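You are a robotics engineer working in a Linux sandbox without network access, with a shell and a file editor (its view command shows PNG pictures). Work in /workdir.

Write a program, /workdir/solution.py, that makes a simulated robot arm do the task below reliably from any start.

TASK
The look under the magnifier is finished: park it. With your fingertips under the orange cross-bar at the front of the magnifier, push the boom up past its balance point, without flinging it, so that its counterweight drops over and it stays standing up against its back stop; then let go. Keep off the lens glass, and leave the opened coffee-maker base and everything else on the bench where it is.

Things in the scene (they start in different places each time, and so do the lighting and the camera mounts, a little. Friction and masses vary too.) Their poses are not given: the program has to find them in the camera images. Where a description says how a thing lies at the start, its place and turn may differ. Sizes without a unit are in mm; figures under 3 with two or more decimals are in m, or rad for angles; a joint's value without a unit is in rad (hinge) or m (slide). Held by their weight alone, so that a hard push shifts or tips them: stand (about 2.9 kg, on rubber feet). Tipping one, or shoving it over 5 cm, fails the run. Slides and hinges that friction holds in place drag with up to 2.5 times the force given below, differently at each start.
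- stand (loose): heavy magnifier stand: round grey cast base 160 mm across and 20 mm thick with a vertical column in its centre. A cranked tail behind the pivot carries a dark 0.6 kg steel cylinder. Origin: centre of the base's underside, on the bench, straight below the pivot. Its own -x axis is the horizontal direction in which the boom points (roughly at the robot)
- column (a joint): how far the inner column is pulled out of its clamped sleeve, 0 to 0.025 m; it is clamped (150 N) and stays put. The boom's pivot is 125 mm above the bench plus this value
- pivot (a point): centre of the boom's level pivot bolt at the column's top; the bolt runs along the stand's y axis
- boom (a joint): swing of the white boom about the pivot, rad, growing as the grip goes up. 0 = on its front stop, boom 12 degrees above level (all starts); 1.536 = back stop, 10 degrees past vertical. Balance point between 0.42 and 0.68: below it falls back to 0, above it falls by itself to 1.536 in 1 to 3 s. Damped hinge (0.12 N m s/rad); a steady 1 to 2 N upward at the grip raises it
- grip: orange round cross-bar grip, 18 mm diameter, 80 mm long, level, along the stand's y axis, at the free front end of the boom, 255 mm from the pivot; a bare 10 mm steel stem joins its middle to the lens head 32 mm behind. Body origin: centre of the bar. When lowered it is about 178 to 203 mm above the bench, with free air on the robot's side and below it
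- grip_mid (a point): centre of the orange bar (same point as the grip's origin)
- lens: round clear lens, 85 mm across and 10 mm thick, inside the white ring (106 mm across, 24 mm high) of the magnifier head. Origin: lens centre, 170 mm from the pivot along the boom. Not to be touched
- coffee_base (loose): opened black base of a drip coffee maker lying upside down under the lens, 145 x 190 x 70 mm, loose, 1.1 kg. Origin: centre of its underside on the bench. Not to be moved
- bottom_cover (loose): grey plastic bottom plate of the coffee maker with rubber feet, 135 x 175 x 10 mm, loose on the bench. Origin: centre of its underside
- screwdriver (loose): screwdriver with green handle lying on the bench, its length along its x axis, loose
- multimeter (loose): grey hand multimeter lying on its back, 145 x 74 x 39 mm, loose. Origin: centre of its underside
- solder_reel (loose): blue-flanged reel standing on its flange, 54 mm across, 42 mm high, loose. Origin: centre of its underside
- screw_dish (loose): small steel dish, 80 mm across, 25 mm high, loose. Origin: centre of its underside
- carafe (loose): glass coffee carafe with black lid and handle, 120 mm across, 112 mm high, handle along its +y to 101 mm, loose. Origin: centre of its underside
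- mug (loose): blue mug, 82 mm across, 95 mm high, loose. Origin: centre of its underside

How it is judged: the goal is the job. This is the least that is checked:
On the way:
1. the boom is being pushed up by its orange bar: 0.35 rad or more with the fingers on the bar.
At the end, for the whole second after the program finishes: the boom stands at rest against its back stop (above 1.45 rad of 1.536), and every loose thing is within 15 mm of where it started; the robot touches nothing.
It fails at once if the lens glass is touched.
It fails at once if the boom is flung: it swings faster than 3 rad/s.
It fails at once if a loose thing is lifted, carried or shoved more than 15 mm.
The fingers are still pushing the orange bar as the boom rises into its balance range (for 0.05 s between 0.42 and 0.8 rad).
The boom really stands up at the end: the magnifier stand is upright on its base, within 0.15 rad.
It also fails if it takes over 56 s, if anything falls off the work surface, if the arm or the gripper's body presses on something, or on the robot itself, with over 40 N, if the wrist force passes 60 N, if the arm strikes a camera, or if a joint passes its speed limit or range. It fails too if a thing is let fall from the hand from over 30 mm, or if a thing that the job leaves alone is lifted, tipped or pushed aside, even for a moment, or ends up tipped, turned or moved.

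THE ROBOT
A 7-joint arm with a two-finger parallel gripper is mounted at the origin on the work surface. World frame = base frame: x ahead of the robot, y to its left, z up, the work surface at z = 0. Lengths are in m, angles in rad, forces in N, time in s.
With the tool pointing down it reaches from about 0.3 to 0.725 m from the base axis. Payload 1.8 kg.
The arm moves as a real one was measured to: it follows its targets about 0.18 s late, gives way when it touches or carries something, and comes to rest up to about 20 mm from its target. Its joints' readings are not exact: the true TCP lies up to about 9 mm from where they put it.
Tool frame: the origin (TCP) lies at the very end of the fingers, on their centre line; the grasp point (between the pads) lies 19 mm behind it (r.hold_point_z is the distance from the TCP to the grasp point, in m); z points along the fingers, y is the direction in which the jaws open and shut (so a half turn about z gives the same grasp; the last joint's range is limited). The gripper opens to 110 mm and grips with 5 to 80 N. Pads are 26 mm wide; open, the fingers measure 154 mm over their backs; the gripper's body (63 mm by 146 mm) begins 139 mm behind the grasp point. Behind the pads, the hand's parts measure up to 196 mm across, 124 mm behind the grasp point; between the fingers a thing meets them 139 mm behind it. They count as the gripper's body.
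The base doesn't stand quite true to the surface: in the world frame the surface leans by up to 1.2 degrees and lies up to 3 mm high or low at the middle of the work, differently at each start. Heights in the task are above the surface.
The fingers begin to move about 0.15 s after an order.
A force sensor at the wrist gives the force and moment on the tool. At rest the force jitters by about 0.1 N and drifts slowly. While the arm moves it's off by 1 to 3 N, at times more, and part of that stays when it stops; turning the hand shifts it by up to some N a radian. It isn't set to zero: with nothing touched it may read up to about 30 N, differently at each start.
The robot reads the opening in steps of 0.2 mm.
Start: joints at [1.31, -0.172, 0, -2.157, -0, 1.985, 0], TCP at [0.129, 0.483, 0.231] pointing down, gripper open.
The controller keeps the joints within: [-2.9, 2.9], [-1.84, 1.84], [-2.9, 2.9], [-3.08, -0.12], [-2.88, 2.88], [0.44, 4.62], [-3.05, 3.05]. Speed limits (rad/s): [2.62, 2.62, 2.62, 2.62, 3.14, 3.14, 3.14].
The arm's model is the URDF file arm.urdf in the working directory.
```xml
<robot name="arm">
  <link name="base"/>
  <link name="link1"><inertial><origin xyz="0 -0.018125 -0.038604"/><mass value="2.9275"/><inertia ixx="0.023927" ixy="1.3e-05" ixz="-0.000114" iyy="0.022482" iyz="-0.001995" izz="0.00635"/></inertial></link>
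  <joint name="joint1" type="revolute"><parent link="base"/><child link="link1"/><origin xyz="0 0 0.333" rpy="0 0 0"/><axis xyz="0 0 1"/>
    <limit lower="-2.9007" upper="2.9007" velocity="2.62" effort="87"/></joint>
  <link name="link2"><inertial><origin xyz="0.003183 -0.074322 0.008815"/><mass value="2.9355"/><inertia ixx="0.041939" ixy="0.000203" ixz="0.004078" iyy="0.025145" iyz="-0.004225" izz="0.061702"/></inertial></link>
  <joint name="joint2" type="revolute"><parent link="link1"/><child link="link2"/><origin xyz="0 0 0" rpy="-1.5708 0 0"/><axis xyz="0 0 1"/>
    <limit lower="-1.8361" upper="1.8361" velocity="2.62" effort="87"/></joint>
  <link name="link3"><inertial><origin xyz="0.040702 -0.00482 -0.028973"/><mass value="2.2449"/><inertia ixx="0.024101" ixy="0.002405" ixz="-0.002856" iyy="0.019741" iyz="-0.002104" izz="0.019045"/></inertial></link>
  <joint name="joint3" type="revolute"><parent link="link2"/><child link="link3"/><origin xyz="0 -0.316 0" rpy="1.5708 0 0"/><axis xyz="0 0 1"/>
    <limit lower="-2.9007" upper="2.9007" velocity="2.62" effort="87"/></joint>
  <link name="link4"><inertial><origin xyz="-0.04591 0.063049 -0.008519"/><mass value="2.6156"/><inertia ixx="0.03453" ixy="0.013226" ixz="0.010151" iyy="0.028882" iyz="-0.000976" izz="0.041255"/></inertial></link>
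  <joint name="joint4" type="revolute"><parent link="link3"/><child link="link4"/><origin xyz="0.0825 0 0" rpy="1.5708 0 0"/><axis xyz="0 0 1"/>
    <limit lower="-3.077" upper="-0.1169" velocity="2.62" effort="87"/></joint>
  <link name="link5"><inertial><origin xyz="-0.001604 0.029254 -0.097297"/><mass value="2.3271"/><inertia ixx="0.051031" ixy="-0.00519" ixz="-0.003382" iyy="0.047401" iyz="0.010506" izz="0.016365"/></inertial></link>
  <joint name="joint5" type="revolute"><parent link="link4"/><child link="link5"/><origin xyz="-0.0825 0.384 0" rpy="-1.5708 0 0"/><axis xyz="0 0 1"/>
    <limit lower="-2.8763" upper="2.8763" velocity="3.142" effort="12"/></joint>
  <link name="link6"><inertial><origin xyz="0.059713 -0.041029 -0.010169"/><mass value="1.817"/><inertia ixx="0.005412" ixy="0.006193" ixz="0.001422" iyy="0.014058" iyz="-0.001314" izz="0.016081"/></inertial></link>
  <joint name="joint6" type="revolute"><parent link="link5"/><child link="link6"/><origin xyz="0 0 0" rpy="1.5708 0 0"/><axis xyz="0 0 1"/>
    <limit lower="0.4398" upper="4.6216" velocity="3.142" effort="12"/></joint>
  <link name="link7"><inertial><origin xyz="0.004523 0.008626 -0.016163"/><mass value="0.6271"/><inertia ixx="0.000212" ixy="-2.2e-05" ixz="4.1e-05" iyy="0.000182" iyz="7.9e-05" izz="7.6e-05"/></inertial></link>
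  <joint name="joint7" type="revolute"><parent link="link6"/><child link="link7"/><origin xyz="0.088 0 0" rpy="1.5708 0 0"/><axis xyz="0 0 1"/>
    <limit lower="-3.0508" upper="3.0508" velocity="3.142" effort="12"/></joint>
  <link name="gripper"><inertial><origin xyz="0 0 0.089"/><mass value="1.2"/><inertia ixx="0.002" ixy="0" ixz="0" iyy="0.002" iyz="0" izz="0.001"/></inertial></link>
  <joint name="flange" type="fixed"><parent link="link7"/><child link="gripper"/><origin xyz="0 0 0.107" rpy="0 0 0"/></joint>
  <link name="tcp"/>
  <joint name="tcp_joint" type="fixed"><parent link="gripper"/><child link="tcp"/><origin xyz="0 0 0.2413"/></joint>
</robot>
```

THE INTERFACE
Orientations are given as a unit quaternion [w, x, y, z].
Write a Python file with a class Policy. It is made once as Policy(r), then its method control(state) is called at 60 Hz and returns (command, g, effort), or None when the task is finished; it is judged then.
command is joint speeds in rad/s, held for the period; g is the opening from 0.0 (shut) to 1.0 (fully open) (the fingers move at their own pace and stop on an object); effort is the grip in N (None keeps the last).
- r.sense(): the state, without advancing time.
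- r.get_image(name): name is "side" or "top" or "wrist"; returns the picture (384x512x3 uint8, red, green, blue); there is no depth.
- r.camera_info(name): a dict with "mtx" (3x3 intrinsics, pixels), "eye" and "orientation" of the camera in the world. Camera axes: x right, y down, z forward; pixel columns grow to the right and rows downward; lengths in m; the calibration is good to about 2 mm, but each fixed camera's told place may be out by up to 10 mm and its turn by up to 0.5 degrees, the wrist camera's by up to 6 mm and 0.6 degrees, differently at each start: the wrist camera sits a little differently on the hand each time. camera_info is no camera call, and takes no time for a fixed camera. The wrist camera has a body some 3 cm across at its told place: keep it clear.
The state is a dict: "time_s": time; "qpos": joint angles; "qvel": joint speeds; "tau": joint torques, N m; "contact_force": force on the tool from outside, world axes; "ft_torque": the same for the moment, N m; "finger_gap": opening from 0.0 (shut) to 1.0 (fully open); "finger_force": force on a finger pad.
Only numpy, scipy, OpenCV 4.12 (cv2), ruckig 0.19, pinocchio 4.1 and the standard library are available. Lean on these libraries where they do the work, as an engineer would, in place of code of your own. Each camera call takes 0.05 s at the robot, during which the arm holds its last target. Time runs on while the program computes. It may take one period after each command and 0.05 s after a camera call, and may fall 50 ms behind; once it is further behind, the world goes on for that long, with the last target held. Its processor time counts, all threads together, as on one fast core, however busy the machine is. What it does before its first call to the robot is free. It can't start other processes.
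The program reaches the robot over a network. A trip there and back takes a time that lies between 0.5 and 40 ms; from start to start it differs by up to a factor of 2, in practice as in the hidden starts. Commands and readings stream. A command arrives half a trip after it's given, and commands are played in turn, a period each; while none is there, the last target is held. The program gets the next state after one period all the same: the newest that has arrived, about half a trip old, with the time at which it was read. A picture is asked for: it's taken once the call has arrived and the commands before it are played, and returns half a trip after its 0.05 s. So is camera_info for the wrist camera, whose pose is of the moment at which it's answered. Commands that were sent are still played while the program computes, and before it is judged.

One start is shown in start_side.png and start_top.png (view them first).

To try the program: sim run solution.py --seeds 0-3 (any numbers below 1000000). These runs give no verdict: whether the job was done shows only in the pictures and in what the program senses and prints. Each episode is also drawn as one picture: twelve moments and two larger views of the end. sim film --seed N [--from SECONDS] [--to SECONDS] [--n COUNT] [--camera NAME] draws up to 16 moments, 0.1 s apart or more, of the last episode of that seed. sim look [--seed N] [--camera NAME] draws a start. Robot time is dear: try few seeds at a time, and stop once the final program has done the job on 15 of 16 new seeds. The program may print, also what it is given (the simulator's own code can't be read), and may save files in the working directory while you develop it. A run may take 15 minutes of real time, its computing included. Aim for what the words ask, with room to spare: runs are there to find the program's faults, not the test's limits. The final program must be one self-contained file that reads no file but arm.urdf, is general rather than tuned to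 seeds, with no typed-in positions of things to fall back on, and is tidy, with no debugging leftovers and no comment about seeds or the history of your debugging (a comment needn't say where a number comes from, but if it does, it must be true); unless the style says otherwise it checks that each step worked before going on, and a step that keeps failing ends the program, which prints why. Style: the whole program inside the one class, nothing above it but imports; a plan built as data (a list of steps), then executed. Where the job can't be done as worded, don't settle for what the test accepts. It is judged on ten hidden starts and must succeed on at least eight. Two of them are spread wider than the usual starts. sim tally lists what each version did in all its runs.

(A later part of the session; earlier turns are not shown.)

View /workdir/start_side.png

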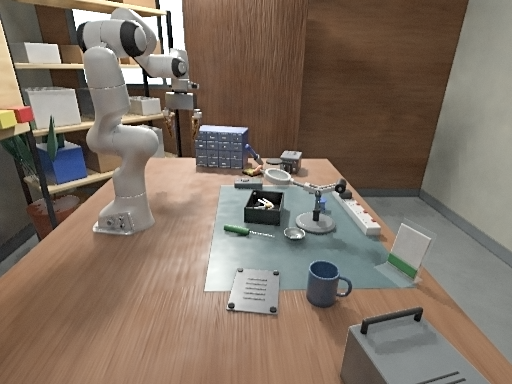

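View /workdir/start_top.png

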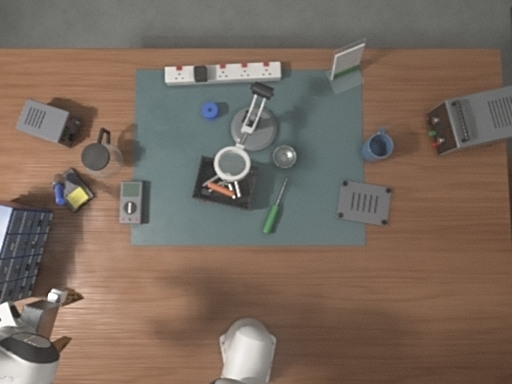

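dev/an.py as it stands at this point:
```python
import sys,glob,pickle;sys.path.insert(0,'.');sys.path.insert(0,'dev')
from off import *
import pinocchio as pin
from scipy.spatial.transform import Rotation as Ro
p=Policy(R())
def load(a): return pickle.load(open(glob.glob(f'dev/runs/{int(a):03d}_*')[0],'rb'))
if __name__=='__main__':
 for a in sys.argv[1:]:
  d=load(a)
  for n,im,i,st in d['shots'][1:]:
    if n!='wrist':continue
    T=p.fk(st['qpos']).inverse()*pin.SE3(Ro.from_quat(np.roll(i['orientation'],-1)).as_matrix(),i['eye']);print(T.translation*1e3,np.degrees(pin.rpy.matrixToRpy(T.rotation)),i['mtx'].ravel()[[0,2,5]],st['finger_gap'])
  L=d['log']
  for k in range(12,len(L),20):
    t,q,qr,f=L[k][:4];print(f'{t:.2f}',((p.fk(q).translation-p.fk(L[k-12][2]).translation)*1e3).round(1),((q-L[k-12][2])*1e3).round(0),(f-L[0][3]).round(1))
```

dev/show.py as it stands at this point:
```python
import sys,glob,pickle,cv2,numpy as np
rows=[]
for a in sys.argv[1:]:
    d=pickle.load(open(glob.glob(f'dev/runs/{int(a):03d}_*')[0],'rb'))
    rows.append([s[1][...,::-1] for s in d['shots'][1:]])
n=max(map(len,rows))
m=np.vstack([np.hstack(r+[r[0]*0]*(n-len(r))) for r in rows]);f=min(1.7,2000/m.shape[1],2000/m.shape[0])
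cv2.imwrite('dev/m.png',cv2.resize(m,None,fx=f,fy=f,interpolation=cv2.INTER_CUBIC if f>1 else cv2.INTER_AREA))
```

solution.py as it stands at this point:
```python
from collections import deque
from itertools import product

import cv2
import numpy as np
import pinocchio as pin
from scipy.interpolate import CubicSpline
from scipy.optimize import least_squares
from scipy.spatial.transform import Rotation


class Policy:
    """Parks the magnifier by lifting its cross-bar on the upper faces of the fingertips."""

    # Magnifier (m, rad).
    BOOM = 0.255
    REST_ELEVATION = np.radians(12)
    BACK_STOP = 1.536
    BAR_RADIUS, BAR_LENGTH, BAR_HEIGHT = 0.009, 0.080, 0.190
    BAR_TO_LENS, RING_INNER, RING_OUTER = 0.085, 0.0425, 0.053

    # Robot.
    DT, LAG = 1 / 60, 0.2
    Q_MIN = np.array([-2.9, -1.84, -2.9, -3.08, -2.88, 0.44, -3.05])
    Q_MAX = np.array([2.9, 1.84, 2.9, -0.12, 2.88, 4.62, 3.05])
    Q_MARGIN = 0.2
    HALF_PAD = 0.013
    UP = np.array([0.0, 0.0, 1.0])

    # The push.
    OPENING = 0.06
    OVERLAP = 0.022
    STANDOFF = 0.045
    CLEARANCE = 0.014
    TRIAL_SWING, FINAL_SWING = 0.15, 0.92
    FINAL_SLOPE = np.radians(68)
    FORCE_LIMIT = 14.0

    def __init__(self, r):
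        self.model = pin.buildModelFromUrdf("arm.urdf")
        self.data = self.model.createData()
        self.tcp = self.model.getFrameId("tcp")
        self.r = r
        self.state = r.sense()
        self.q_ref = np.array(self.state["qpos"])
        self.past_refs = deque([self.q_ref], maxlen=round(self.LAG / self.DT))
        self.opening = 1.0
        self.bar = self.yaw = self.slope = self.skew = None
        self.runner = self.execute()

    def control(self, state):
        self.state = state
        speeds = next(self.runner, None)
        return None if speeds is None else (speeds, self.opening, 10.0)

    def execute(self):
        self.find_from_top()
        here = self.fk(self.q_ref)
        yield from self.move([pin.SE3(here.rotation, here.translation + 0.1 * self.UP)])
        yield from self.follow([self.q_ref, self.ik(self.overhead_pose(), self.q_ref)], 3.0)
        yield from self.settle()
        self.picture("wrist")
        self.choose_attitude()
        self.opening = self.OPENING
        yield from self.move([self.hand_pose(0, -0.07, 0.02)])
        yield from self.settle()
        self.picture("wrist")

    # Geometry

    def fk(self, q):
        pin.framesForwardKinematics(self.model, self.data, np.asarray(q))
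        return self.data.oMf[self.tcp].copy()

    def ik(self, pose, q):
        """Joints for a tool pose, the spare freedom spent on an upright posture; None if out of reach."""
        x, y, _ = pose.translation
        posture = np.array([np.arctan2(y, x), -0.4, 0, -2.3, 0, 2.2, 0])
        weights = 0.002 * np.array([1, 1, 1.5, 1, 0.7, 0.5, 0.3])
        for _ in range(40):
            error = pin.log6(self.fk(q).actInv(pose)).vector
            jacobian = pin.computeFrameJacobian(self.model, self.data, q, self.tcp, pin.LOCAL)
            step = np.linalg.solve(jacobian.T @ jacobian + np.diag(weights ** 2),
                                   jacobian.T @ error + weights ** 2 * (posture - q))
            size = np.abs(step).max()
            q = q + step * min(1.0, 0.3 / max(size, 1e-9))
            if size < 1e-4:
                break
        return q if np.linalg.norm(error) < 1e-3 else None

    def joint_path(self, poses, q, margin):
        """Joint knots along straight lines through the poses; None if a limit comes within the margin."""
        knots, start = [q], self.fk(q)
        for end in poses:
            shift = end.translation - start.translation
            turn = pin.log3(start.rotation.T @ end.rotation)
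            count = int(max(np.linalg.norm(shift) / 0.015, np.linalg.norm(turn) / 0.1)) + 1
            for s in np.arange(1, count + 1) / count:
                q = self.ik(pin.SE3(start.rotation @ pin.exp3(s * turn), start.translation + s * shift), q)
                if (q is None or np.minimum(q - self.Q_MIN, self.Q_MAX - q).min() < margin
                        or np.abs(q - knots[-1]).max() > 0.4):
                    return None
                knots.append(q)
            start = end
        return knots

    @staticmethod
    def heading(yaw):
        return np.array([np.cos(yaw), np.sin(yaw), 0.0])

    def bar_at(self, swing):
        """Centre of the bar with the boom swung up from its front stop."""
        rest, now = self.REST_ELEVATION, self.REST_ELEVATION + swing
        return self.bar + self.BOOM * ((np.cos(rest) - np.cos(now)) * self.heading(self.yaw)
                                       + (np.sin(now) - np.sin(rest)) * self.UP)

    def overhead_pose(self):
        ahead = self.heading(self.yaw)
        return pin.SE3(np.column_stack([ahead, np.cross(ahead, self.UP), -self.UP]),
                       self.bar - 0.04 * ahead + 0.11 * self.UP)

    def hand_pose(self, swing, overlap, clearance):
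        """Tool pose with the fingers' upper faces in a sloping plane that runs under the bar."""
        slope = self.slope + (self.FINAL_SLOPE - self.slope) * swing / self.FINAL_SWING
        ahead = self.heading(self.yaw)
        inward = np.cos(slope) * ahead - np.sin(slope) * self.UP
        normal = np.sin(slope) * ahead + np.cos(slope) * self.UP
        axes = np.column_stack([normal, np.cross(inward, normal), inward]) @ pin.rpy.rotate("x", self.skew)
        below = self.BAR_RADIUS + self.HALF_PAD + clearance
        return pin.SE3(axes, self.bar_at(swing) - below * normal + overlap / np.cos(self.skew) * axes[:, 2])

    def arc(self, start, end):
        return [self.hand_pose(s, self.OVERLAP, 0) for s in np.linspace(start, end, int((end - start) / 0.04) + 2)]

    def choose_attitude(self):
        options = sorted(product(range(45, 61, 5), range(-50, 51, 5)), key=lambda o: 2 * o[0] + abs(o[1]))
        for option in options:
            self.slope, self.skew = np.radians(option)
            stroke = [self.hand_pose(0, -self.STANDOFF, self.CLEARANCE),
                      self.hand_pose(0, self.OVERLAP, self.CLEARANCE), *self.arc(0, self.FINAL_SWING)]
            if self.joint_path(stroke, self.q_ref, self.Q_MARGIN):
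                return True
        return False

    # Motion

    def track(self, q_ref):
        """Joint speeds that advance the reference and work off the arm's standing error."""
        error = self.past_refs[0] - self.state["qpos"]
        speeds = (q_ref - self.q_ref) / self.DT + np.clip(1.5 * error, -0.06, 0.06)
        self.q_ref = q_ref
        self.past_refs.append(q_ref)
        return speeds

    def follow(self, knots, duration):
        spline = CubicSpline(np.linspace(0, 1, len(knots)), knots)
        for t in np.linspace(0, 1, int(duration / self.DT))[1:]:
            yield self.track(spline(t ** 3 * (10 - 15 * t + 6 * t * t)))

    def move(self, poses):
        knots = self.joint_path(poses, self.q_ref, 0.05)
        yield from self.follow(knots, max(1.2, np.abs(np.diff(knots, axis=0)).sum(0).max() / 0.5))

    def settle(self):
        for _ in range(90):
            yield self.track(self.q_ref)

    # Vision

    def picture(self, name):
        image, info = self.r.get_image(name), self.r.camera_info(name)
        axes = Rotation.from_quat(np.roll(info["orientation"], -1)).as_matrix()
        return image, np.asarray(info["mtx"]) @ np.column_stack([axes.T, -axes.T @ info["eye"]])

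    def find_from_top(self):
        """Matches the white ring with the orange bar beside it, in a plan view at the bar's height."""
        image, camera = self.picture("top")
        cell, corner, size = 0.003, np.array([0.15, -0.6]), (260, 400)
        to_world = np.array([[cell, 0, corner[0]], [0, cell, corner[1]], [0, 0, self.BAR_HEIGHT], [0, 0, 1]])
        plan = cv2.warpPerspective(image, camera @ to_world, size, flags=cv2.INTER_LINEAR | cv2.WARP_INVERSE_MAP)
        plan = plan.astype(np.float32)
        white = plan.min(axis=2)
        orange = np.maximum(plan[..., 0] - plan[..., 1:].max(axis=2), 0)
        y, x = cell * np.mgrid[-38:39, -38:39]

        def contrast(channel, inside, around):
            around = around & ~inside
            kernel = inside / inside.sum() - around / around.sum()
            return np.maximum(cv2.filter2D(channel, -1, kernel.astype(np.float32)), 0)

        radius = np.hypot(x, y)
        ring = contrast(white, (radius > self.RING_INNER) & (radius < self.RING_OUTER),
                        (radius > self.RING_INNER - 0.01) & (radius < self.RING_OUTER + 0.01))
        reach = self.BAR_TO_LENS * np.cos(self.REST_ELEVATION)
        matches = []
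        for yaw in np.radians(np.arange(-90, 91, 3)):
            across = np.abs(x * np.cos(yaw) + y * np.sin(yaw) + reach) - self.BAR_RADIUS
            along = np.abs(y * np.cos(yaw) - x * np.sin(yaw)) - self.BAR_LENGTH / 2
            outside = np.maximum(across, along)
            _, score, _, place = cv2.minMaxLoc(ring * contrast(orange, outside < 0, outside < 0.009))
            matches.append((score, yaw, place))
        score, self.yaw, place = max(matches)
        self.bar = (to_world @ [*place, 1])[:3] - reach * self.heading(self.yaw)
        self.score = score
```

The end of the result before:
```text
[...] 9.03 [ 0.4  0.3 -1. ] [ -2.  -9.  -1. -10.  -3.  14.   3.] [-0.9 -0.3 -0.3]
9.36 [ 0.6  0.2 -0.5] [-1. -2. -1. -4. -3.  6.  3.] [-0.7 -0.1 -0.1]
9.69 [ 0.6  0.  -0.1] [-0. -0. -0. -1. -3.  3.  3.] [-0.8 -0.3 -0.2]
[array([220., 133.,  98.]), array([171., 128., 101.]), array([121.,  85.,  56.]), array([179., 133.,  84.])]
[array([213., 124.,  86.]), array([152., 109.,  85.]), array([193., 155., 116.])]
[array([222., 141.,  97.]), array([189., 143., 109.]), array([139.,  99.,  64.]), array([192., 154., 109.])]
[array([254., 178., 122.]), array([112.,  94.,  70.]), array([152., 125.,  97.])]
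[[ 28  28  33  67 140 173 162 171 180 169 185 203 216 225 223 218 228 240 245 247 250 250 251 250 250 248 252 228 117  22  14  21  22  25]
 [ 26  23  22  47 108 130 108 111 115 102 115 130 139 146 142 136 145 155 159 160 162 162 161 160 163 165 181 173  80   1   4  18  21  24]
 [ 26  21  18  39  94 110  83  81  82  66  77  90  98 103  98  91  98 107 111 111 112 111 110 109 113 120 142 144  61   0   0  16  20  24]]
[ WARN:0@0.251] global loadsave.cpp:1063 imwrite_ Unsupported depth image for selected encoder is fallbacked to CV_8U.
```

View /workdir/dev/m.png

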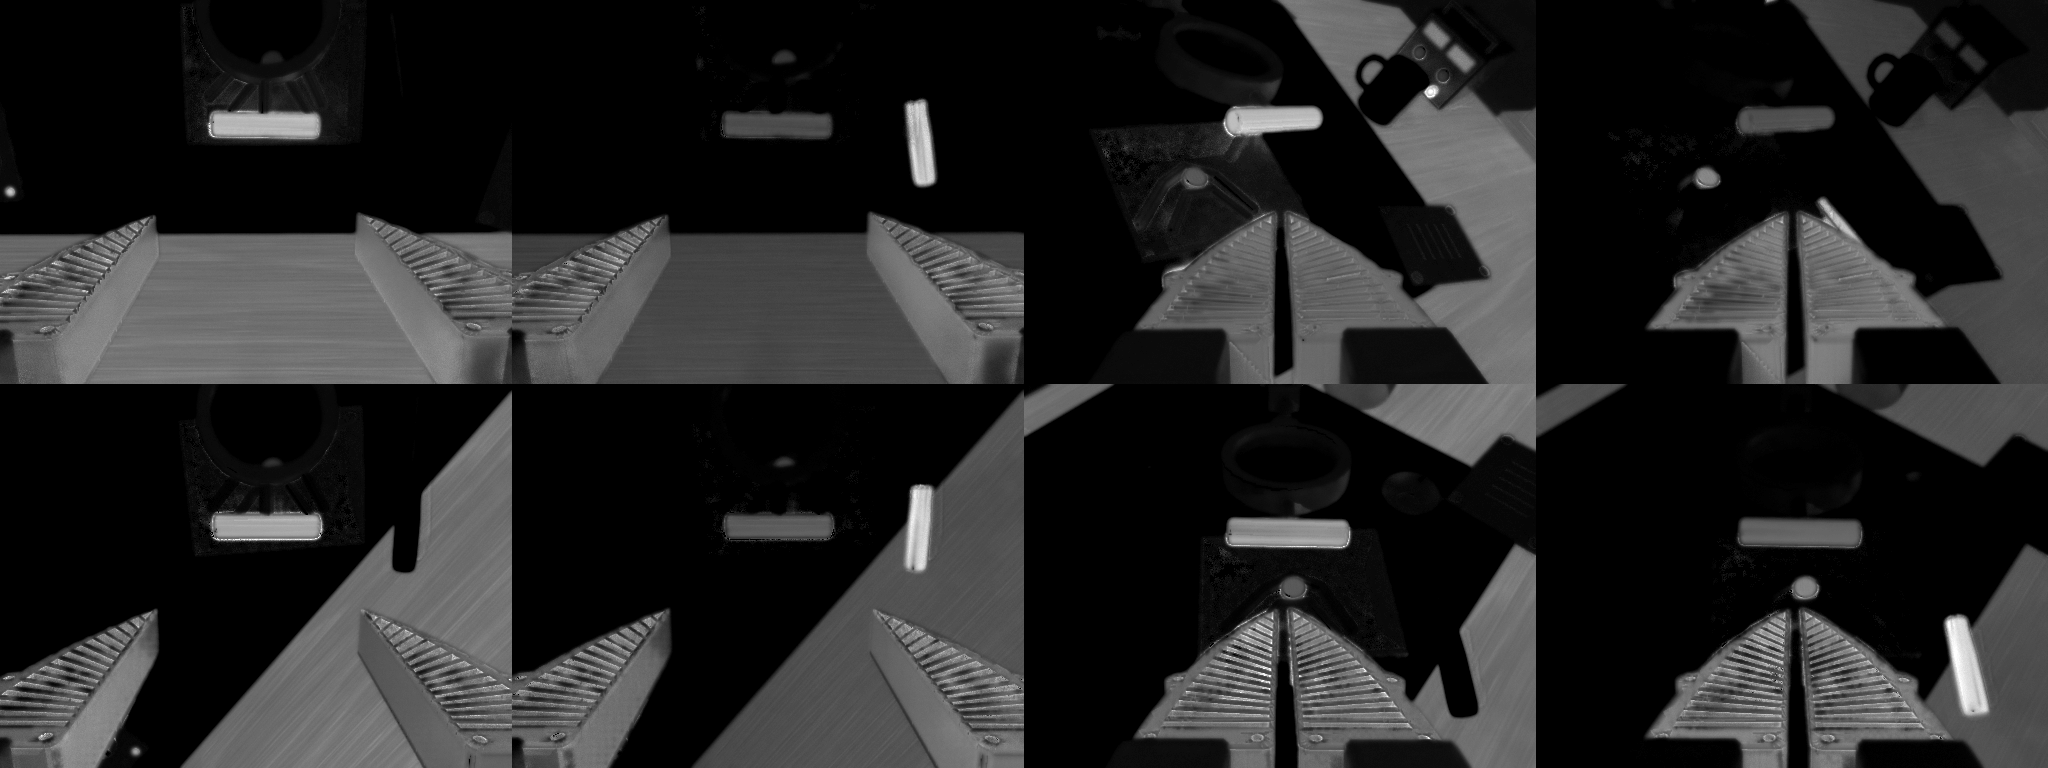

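```bash
cd /workdir; cat > solution.py <<'E'
from collections import deque
from itertools import product

import cv2
import numpy as np
import pinocchio as pin
from scipy.interpolate import CubicSpline
from scipy.ndimage import map_coordinates
from scipy.optimize import least_squares
from scipy.spatial import ConvexHull
from scipy.spatial.transform import Rotation


class Policy:
    """Parks the magnifier by lifting its cross-bar on the upper faces of the fingertips.

    The nearly shut fingers form a ramp that slopes down under the bar and is carried along the
    boom's arc. The ramp is always steeper than the boom, so the tips point away from the lens.
    Steps are generators of joint speeds; a step that did not work raises RuntimeError.
    """

    # Magnifier (m, rad). "Swing" is the boom's angle from its front stop.
    BOOM = 0.255
    REST_ELEVATION = np.radians(12)
    BACK_STOP = 1.536
    BAR_RADIUS, BAR_LENGTH, BAR_CHAMFER = 0.009, 0.080, 0.0015
    BAR_HEIGHT, BAR_HEIGHT_SPREAD = 0.190, 0.040
    BAR_TO_LENS, RING_INNER, RING_OUTER = 0.085, 0.0425, 0.053

    # Robot.
    DT, LAG = 1 / 60, 0.2
    Q_MIN = np.array([-2.9, -1.84, -2.9, -3.08, -2.88, 0.44, -3.05])
    Q_MAX = np.array([2.9, 1.84, 2.9, -0.12, 2.88, 4.62, 3.05])
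    HALF_PAD = 0.013
    UP = np.array([0.0, 0.0, 1.0])

    # The push.
    OPENING = 0.06
    OVERLAP = 0.024                   # how far the tips reach past the bar
    STANDOFF = 0.050                  # how far short of the bar they wait
    CLEARANCE = 0.015                 # gap under the bar while they slide in
    TRIAL_SWING, FINAL_SWING = 0.15, 0.92
    FINAL_SLOPE = np.radians(72)
    FREE_SPEED, PUSH_SPEED = 0.16, 0.06
    FORCE_LIMIT = 12.0
    MAX_FAILURES, TIME_LIMIT = 3, 54.0

    def __init__(self, r):
        self.model = pin.buildModelFromUrdf("arm.urdf")
        self.data = self.model.createData()
        self.tcp = self.model.getFrameId("tcp")
        self.r = r
        self.state = r.sense()
        self.q_ref = np.array(self.state["qpos"])
        self.past_refs = deque([self.q_ref], maxlen=round(self.LAG / self.DT))
        self.opening = 1.0
        self.bar = self.yaw = None      # the lowered bar's centre, and the heading from it to the stand
        self.slope = self.skew = None   # the ramp's slope, and the fingers' turn within the ramp's plane
        self.runner = self.execute(self.make_plan())

    def control(self, state):
        self.state = state
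        if state["time_s"] > self.TIME_LIMIT:
            print("Stopped: out of time.")
            return None
        speeds = next(self.runner, None)
        return None if speeds is None else (speeds, self.opening, 10.0)

    # The plan

    def make_plan(self):
        """Each step: its name, its action, the recovery if it fails, and the step to resume from."""
        return [
            ("rise", self.rise, self.pause, "rise"),
            ("find", self.find_from_top, self.pause, "find"),
            ("survey", self.survey, self.pause, "survey"),
            ("line up", self.line_up, self.pause, "line up"),
            ("slide under", self.slide_under, self.withdraw, "line up"),
            ("take the weight", self.take_weight, self.withdraw, "line up"),
            ("push over", self.push_over, self.withdraw, "line up"),
            ("let go", self.withdraw, self.pause, "let go"),
            ("confirm", self.confirm_parked, self.pause, "line up"),
        ]

    def execute(self, plan):
        names = [step[0] for step in plan]
        failures = dict.fromkeys(names, 0)
        index = 0
        while index < len(plan):
            name, action, recovery, resume = plan[index]
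            try:
                yield from action()
                index += 1
            except RuntimeError as problem:
                print(f"Step '{name}' failed: {problem}.")
                failures[name] += 1
                try:
                    yield from recovery()
                    self.require(failures[name] < self.MAX_FAILURES, f"step '{name}' keeps failing")
                except RuntimeError as reason:
                    print(f"Stopped: {reason}.")
                    return
                index = names.index(resume)
        print("The magnifier is parked.")

    @staticmethod
    def require(condition, problem):
        if not condition:
            raise RuntimeError(problem)

    # Steps

    def rise(self):
        here = self.fk(self.q_ref)
        here.translation[2] = self.BAR_HEIGHT + 0.14
        yield from self.move([here], self.FREE_SPEED)

    def find_from_top(self):
        yield from self.pause()
        self.bar, self.yaw = self.match_head(*self.picture("top"))

    def survey(self):
        """Measures the bar's place and heading from straight above it."""
        goal = self.ik(self.overhead_pose(), self.q_ref)
        self.require(goal is not None, "the view from above is out of reach")
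        yield from self.follow([self.q_ref, goal], 0.5 + np.abs(goal - self.q_ref).max() / 0.7)
        self.bar, self.yaw = self.measure_bar(self.bar, 0.05, fit_yaw=True)
        self.require(abs(self.bar[2] - self.BAR_HEIGHT) < self.BAR_HEIGHT_SPREAD, "the bar is not at its lowered height")
        self.choose_attitude()

    def line_up(self):
        """Measures the bar again with the arm posed as for the push, so that the arm's errors cancel."""
        self.opening = self.OPENING
        yield from self.move([self.ramp_pose(0, -self.STANDOFF, self.CLEARANCE)], self.FREE_SPEED)
        self.require(self.state["finger_gap"] < 2 * self.OPENING, "the fingers did not close")
        bar, _ = self.measure_bar(self.bar, 0.03)
        self.require(np.linalg.norm(bar - self.bar) < 0.03, "the two views of the bar disagree")
        self.bar = bar

    def slide_under(self):
        poses = [self.ramp_pose(0, overlap, self.CLEARANCE) for overlap in (-self.STANDOFF / 2, self.OVERLAP)]
        yield from self.move(poses, self.PUSH_SPEED, guarded=True)

    def take_weight(self):
        """Lifts a little, and looks whether the bar rides on the fingertips."""
        yield from self.move(self.arc(0, self.TRIAL_SWING), self.PUSH_SPEED / 2, guarded=True)
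        expected = self.bar_at(self.TRIAL_SWING)
        bar, _ = self.measure_bar(expected, 0.025)
        self.require(np.linalg.norm(bar - expected) < 0.022, "the bar did not rise with the fingers")

    def push_over(self):
        yield from self.move(self.arc(self.TRIAL_SWING, self.FINAL_SWING)[1:], self.PUSH_SPEED, guarded=True)

    def withdraw(self):
        """Draws the fingers back along their length."""
        back = pin.SE3(np.eye(3), np.array([0, 0, -self.OVERLAP - self.STANDOFF]))
        yield from self.move([self.fk(self.q_ref) * back], self.FREE_SPEED / 2)

    def confirm_parked(self):
        """Looks twice from a distance: the bar must stand still at the back stop."""
        parked = self.bar_at(self.BACK_STOP)
        axes = self.ramp_axes(self.slope) @ pin.rpy.rotate("x", self.skew)
        yield from self.move([pin.SE3(axes, parked - axes @ [0.03, 0, 0.17])], self.FREE_SPEED)
        first, _ = self.measure_bar(parked, 0.04)
        yield from self.pause()
        second, _ = self.measure_bar(parked, 0.04)
        self.require(np.linalg.norm(second - parked) < 0.04, "the boom is not at its back stop")
        self.require(np.linalg.norm(second - first) < 0.015, "the boom is still moving")

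    def pause(self, duration=0.4):
        for _ in range(round(duration / self.DT)):
            yield self.track(self.q_ref)

    # Geometry of the push

    @staticmethod
    def heading(yaw):
        return np.array([np.cos(yaw), np.sin(yaw), 0.0])

    def bar_at(self, swing):
        rest, now = self.REST_ELEVATION, self.REST_ELEVATION + swing
        return self.bar + self.BOOM * ((np.cos(rest) - np.cos(now)) * self.heading(self.yaw)
                                       + (np.sin(now) - np.sin(rest)) * self.UP)

    def ramp_axes(self, slope):
        """Columns: the ramp's upward normal, the direction of the bar, and the way down the ramp."""
        ahead = self.heading(self.yaw)
        normal = np.sin(slope) * ahead + np.cos(slope) * self.UP
        down = np.cos(slope) * ahead - np.sin(slope) * self.UP
        return np.column_stack([normal, np.cross(down, normal), down])

    def overhead_pose(self):
        return pin.SE3(self.ramp_axes(np.pi / 2), self.bar - 0.04 * self.heading(self.yaw) + 0.11 * self.UP)

    def ramp_pose(self, swing, overlap, clearance):
        """Tool pose with the fingers crossing under the middle of the bar at the given swing."""
        slope = np.interp(swing, [0, self.FINAL_SWING], [self.slope, self.FINAL_SLOPE])
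        axes = self.ramp_axes(slope) @ pin.rpy.rotate("x", self.skew)
        offset = [-self.BAR_RADIUS - self.HALF_PAD - clearance, 0, overlap / np.cos(self.skew)]
        return pin.SE3(axes, self.bar_at(swing) + axes @ offset)

    def arc(self, start, end):
        return [self.ramp_pose(s, self.OVERLAP, 0) for s in np.linspace(start, end, int((end - start) / 0.04) + 2)]

    def choose_attitude(self):
        """Takes the flattest, least skewed ramp whose whole stroke keeps well inside the joint ranges."""
        options = sorted(product(range(45, 61, 5), range(-50, 51, 5)), key=lambda o: 3 * o[0] + abs(o[1]))
        for option in options:
            self.slope, self.skew = np.radians(option)
            stroke = [self.ramp_pose(0, overlap, self.CLEARANCE) for overlap in (-self.STANDOFF, self.OVERLAP)]
            if self.joint_path(stroke + self.arc(0, self.FINAL_SWING), margin=0.2):
                return
        raise RuntimeError("no attitude of the hand can make the push")

    # Kinematics and motion

    def fk(self, q):
        pin.framesForwardKinematics(self.model, self.data, np.asarray(q))
        return self.data.oMf[self.tcp].copy()

    def ik(self, pose, q):
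        """Joints for a tool pose, the spare freedom spent on an upright posture; None if out of reach."""
        x, y, _ = pose.translation
        posture = np.array([np.arctan2(y, x), -0.4, 0, -2.3, 0, 2.2, 0])
        weights = (0.002 * np.array([1, 1, 1.5, 1, 0.7, 0.5, 0.3])) ** 2
        for _ in range(40):
            error = pin.log6(self.fk(q).actInv(pose)).vector
            jacobian = pin.computeFrameJacobian(self.model, self.data, q, self.tcp, pin.LOCAL)
            step = np.linalg.solve(jacobian.T @ jacobian + np.diag(weights),
                                   jacobian.T @ error + weights * (posture - q))
            size = np.abs(step).max()
            if size < 1e-4:
                break
            q = q + step * min(1.0, 0.3 / size)
        in_range = np.all(q > self.Q_MIN) and np.all(q < self.Q_MAX)
        return q if in_range and np.linalg.norm(error) < 1e-3 else None

    def joint_path(self, poses, margin):
        """Joint knots along straight lines through the poses; None if a limit comes within the margin."""
        knots, start = [self.q_ref], self.fk(self.q_ref)
        for end in poses:
            shift = end.translation - start.translation
            turn = pin.log3(start.rotation.T @ end.rotation)
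            count = int(max(np.linalg.norm(shift) / 0.015, np.linalg.norm(turn) / 0.1)) + 1
            for s in np.arange(1, count + 1) / count:
                q = self.ik(pin.SE3(start.rotation @ pin.exp3(s * turn), start.translation + s * shift), knots[-1])
                if (q is None or np.minimum(q - self.Q_MIN, self.Q_MAX - q).min() < margin
                        or np.abs(q - knots[-1]).max() > 0.4):
                    return None
                knots.append(q)
            start = end
        return knots

    def move(self, poses, speed, guarded=False):
        """Moves through the poses at a mean tool speed, or slower if the joints have far to go."""
        knots = self.joint_path(poses, margin=0.06)
        self.require(knots, "the path is out of reach")
        length = np.linalg.norm(np.diff([self.fk(q).translation for q in knots], axis=0), axis=1).sum()
        travel = np.abs(np.diff(knots, axis=0)).sum(axis=0).max()
        yield from self.follow(knots, max(1.0, length / speed, travel / 0.7), guarded)

    def follow(self, knots, duration, guarded=False):
        """Runs a minimum-jerk motion through the knots and waits until the tool has arrived."""
        spacing = np.linalg.norm(np.diff(knots, axis=0), axis=1) + 1e-6
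        spline = CubicSpline(np.r_[0, np.cumsum(spacing)] / spacing.sum(), knots)
        goal = self.fk(knots[-1]).translation
        idle_force = np.array(self.state["contact_force"])
        for time in np.arange(self.DT, duration + 2.0, self.DT):
            t = min(time / duration, 1.0)
            yield self.track(spline(t ** 3 * (10 - 15 * t + 6 * t * t)))
            force = np.linalg.norm(self.state["contact_force"] - idle_force)
            self.require(not guarded or force < self.FORCE_LIMIT, f"the fingers met {force:.0f} N")
            miss = np.linalg.norm(self.fk(self.state["qpos"]).translation - goal)
            if time > duration + 2 * self.LAG and miss < 0.003 and np.abs(self.state["qvel"]).max() < 0.015:
                break
        self.require(miss < 0.008, f"the arm stopped {1000 * miss:.0f} mm from its goal")

    def track(self, q_ref):
        """Joint speeds that advance the reference and work off the arm's standing error."""
        error = self.past_refs[0] - self.state["qpos"]
        speeds = (q_ref - self.q_ref) / self.DT + np.clip(1.5 * error, -0.06, 0.06)
        self.q_ref = q_ref
        self.past_refs.append(q_ref)
        return speeds

    # Vision

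    def picture(self, name):
        """The image, and the 3x4 matrix that projects world points into it."""
        image, info = self.r.get_image(name), self.r.camera_info(name)
        axes = Rotation.from_quat(np.roll(info["orientation"], -1)).as_matrix()
        camera = np.asarray(info["mtx"]) @ np.column_stack([axes.T, -axes.T @ info["eye"]])
        return image.astype(np.float32), camera

    @staticmethod
    def orangeness(image):
        return np.maximum(image[..., 0] - image[..., 1:].max(axis=2), 0)

    @staticmethod
    def contrast(channel, inside, around):
        """At each pixel, how much brighter the channel is inside a shape than around it."""
        around = around & ~inside
        kernel = inside / inside.sum() - around / around.sum()
        return np.maximum(cv2.filter2D(channel, -1, kernel.astype(np.float32)), 0)

    def match_head(self, image, camera):
        """Rough bar centre and heading: the white ring with the orange bar beside it, in a plan view."""
        cell, corner, size = 0.003, (0.15, -0.6), (260, 400)
        to_world = np.array([[cell, 0, corner[0]], [0, cell, corner[1]], [0, 0, self.BAR_HEIGHT], [0, 0, 1]])
        view = cv2.warpPerspective(image, camera @ to_world, size, flags=cv2.INTER_LINEAR | cv2.WARP_INVERSE_MAP)
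        y, x = cell * np.mgrid[-38:39, -38:39]
        off_ring = np.maximum(np.hypot(x, y) - self.RING_OUTER, self.RING_INNER - np.hypot(x, y))
        ring = self.contrast(view.min(axis=2), off_ring < 0, off_ring < 0.01)
        orange = self.orangeness(view)
        reach = self.BAR_TO_LENS * np.cos(self.REST_ELEVATION)
        matches = []
        for yaw in np.radians(np.arange(-105, 106, 3)):
            off_bar = np.maximum(np.abs(x * np.cos(yaw) + y * np.sin(yaw) + reach) - self.BAR_RADIUS,
                                 np.abs(y * np.cos(yaw) - x * np.sin(yaw)) - self.BAR_LENGTH / 2)
            _, score, _, place = cv2.minMaxLoc(ring * self.contrast(orange, off_bar < 0, off_bar < 0.009))
            matches.append((score, yaw, place))
        score, yaw, place = max(matches)
        self.require(score > 600, "the top camera shows no magnifier")
        return (to_world @ [*place, 1])[:3] - reach * self.heading(yaw), yaw

    def outline(self, camera, centre, yaw):
        """The bar's silhouette, as the convex hull of its end rims in the image."""
        ahead, angles = self.heading(yaw), np.linspace(0, 2 * np.pi, 24, endpoint=False)
        circle = np.outer(np.cos(angles), ahead) + np.outer(np.sin(angles), self.UP)
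        rims = [centre + side * (self.BAR_LENGTH / 2 - inset) * np.cross(self.UP, ahead)
                + (self.BAR_RADIUS - self.BAR_CHAMFER + inset) * circle
                for side, inset in product((-1, 1), (0, self.BAR_CHAMFER))]
        points = np.vstack(rims) @ camera[:, :3].T + camera[:, 3]
        return ConvexHull(points[:, :2] / points[:, 2:])

    @staticmethod
    def distance_to(hull, pixels):
        """Signed distances of pixels from a hull (positive outside), and the nearest outward normals."""
        distances = pixels @ hull.equations[:, :2].T + hull.equations[:, 2]
        return distances.max(axis=-1), hull.equations[distances.argmax(axis=-1), :2]

    def spot_bar(self, orange, camera, expected, search):
        """Slides the expected silhouette over the image; returns the bar's centre at the expected range."""
        projected = camera @ [*expected, 1]
        pixel, depth = projected[:2] / projected[2], projected[2]
        grid = np.dstack(np.meshgrid(np.arange(-110, 111), np.arange(-60, 61)))
        off_bar, _ = self.distance_to(self.outline(camera, expected, self.yaw), pixel + grid)
        scores = self.contrast(orange, off_bar < 0, off_bar < 8)
        rows, columns = np.indices(scores.shape)
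        shifts = depth * np.dstack([columns - pixel[0], rows - pixel[1]]) @ np.linalg.inv(camera[:, :3])[:, :2].T
        _, score, _, place = cv2.minMaxLoc(scores * (np.linalg.norm(shifts, axis=2) < search))
        self.require(score > 12, "the wrist camera does not show the bar where it should be")
        return expected + shifts[place[1], place[0]]

    def edges_near(self, orange, hull, reach):
        """Sub-pixel points within reach of the hull at which the orange falls off most steeply."""
        corners = hull.points[np.r_[hull.vertices, hull.vertices[0]]]
        run = np.r_[0, np.cumsum(np.linalg.norm(np.diff(corners, axis=0), axis=1))]
        stations = np.linspace(0, run[-1], 120, endpoint=False)
        points = np.column_stack([np.interp(stations, run, corners[:, k]) for k in (0, 1)])
        _, normals = self.distance_to(hull, points)
        offsets = np.arange(-reach, reach + 0.1, 0.25)

        def profile(shift):
            samples = points[:, None] + (offsets + shift)[:, None] * normals[:, None]
            return map_coordinates(orange, [samples[..., 1], samples[..., 0]], order=1, mode="nearest")

        drop = profile(-1.5) - profile(1.5)
        clear = drop.max(axis=1) > 10
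        self.require(clear.mean() > 0.5, "the bar's outline is unclear")
        weights = np.maximum(drop - 0.7 * drop.max(axis=1, keepdims=True), 0)[clear]
        return points[clear] + (weights @ offsets / weights.sum(axis=1))[:, None] * normals[clear]

    def measure_bar(self, expected, search, fit_yaw=False):
        """Bar centre and heading from one wrist picture; the range follows from the bar's known size."""
        image, camera = self.picture("wrist")
        orange = cv2.GaussianBlur(self.orangeness(image), (0, 0), 0.7)

        def misfit(guess, edges):
            centre, swell, yaw = guess[:3], guess[3], guess[4] if fit_yaw else self.yaw
            return self.distance_to(self.outline(camera, centre, yaw), edges)[0] - swell

        guess = np.r_[self.spot_bar(orange, camera, expected, search), 0.0, [self.yaw] if fit_yaw else []]
        yaw = self.yaw
        for reach in (9, 5, 3):
            edges = self.edges_near(orange, self.outline(camera, guess[:3], yaw), reach)
            fit = least_squares(misfit, guess, args=(edges,), loss="soft_l1", f_scale=0.5, x_scale="jac", max_nfev=25)
            guess = fit.x
            yaw = guess[4] if fit_yaw else yaw
        self.require(np.median(np.abs(fit.fun)) < 1.0 and abs(guess[3]) < 3.0, "the orange shape does not fit the bar")
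        return guess[:3], yaw
E
cat > dev/wrap.py <<'E'


import pickle as _pk, os as _os
_Base = Policy
class _R:
    def __init__(s, r): s.r = r; s.shots = []; s.hold_point_z = r.hold_point_z
    def sense(s): return s.r.sense()
    def get_image(s, n):
        s.im = s.r.get_image(n); return s.im
    def camera_info(s, n):
        i = s.r.camera_info(n); s.shots.append((n, s.im, i, s.r.sense())); return i
class Policy(_Base):
    def __init__(s, r):
        s.log = []; s.meas = []; super().__init__(_R(r))
    def measure_bar(s, e, search, fit_yaw=False):
        s.meas.append((e.copy(), search, fit_yaw, s.yaw))
        b, y = super().measure_bar(e, search, fit_yaw)
        print(f"t={s.state['time_s']:.1f} bar", b.round(4), "vs expected mm", ((b - e) * 1e3).round(1), "yaw", np.degrees(y).round(1))
        return b, y
    def control(s, st):
        o = super().control(st)
        s.log.append((st["time_s"], np.array(st["qpos"]), s.q_ref.copy(), np.array(st["contact_force"]), None if o is None else o[0], np.array(st["qvel"])))
        if o is None:
            name = f"dev/runs/{len(_os.listdir('dev/runs')):03d}_{abs(hash(s.log[0][3].tobytes()))%1000}.pk"
            _pk.dump(dict(shots=s.r.shots, meas=s.meas, log=s.log, bar=s.bar, yaw=s.yaw, slope=s.slope, skew=s.skew), open(name, "wb"))
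            print(name, np.degrees([s.slope or 0, s.skew or 0]).round(1))
        return o
E
cat > dev/fit0.py <<'E'
import sys;sys.path.insert(0,'dev')
from an import *
import solution
ls=solution.least_squares
def ls2(*a,**k):
    f=ls(*a,**k);print('   ',f.x,len(f.fun),np.median(abs(f.fun)).round(2),f.nfev);return f
solution.least_squares=ls2
for a in (0,1):
    d=load(a);p.yaw=d['yaw'];b=d['bar']
    for k in (1,2):
        s=d['shots'][k];p.r.im=s[1];p.r.camera_info=lambda n:s[2];t=time.process_time()
        b,p.yaw=p.measure_bar(b,.05,k==1);print(b*1e3,np.degrees(p.yaw),time.process_time()-t)
E
python3 dev/fit0.py
```

```text
    [ 0.47   0.008  0.196 -0.6   -0.024] 120 0.12 9
    [ 0.47   0.008  0.195 -0.589 -0.024] 120 0.12 4
    [ 0.47   0.008  0.195 -0.588 -0.024] 120 0.13 3
[470.1     7.654 195.102] -1.3606098043991834 0.06275834999999996
    [ 0.475  0.012  0.197 -0.669] 120 0.24 6
    [ 0.475  0.012  0.197 -0.663] 120 0.24 4
    [ 0.475  0.012  0.197 -0.662] 120 0.24 3
[474.767  11.923 197.014] -1.3606098043991834 0.049348256000000035
    [ 0.45  -0.029  0.193 -0.189 -0.902] 120 0.08 6
    [ 0.45  -0.029  0.192 -0.149 -0.902] 120 0.06 5
    [ 0.45  -0.029  0.193 -0.193 -0.902] 120 0.07 5
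[449.747 -29.483 193.406] -51.67910879615314 0.049846726000000174
    [ 0.452 -0.024  0.193 -0.428] 120 0.28 5
    [ 0.452 -0.024  0.193 -0.436] 120 0.28 4
    [ 0.452 -0.024  0.193 -0.45 ] 120 0.29 4
[451.96  -23.75  193.002] -51.67910879615314 0.042905335999999794
```

```bash
cd /workdir; cat solution.py dev/wrap.py > dev/d.py; sim run dev/d.py --seeds 4; sim run dev/d.py --seeds 2; python3 dev/show.py 2 3
```

View /workdir/dev/m.png

```text
seed 4: ran (21.82 s, 0.82 s of it while the program computed)
  peaks (forces smoothed over 0.04 s; joint_speed as a share of its limit): {'wrist_N': 1.7, 'joint_speed': 0.46}
  printed:
    t=5.9 bar [0.4701 0.0076 0.1951] vs expected mm [13.3 -7.4  5.1] yaw -1.4
    t=9.0 bar [0.4731 0.0128 0.1983] vs expected mm [2.9 5.2 3.2] yaw -1.4
    t=13.2 bar [0.4837 0.0117 0.2384] vs expected mm [-0.1 -0.9  3.5] yaw -1.4
    t=19.9 bar [0.7671 0.0075 0.4031] vs expected mm [0.3 1.8 6.7] yaw -1.4
    t=20.4 bar [0.7673 0.007  0.4025] vs expected mm [0.6 1.2 6.1] yaw -1.4
    The magnifier is parked.
    dev/runs/002_969.pk [ 45. -35.]
seed 4 drawn, picture: /workdir/pics/film_4_4.png
1 run
seed 2: ran (22.18 s, 0.73 s of it while the program computed)
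  peaks (forces smoothed over 0.04 s; joint_speed as a share of its limit): {'wrist_N': 1.7, 'joint_speed': 0.47}
  printed:
    t=5.9 bar [ 0.4499 -0.0296  0.195 ] vs expected mm [-7.7 -7.2  5. ] yaw -51.9
    t=9.1 bar [ 0.4514 -0.0233  0.1941] vs expected mm [ 1.5  6.3 -0.9] yaw -51.9
    t=13.0 bar [ 0.4566 -0.0317  0.2266] vs expected mm [-1.4  0.  -4.2] yaw -51.9
    t=20.2 bar [ 0.6335 -0.261   0.3941] vs expected mm [ 0.9 -6.5  1.9] yaw -51.9
    t=20.7 bar [ 0.6337 -0.2614  0.3936] vs expected mm [ 1.  -6.9  1.4] yaw -51.9
    The magnifier is parked.
    dev/runs/003_691.pk [45.  0.]
seed 2 drawn, picture: /workdir/pics/film_5_2.png
1 run
```

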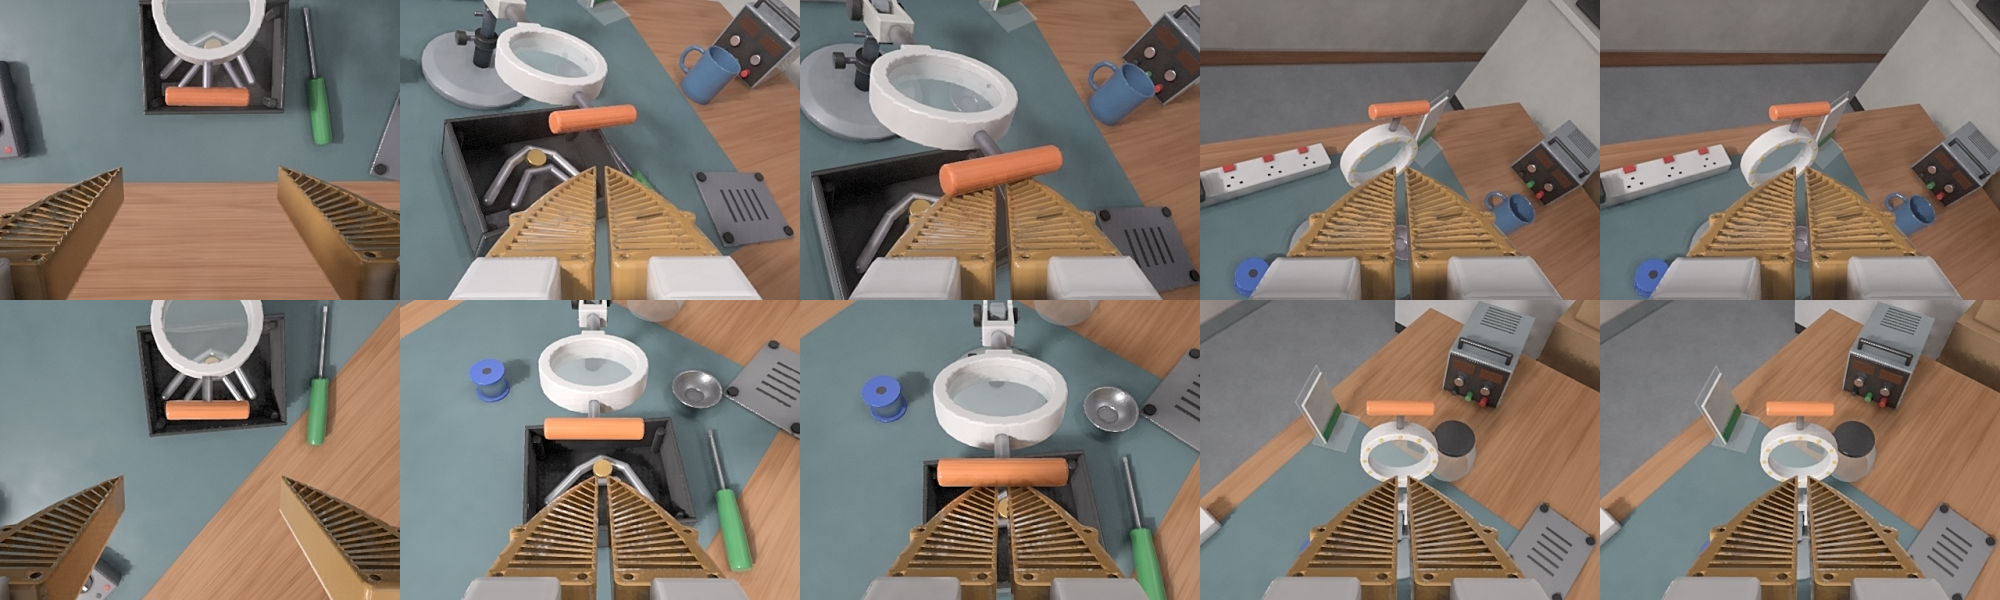

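```bash
cd /workdir; sim film --seed 2 --from 12.8 --to 17.3 --n 16 --camera side;  sim film --seed 4 --from 14.8 --to 16.3 --n 16 --camera side
```

View /workdir/pics/film_4_4.png

```text
picture: /workdir/pics/part_0_2.png
picture: /workdir/pics/part_1_4.png
```

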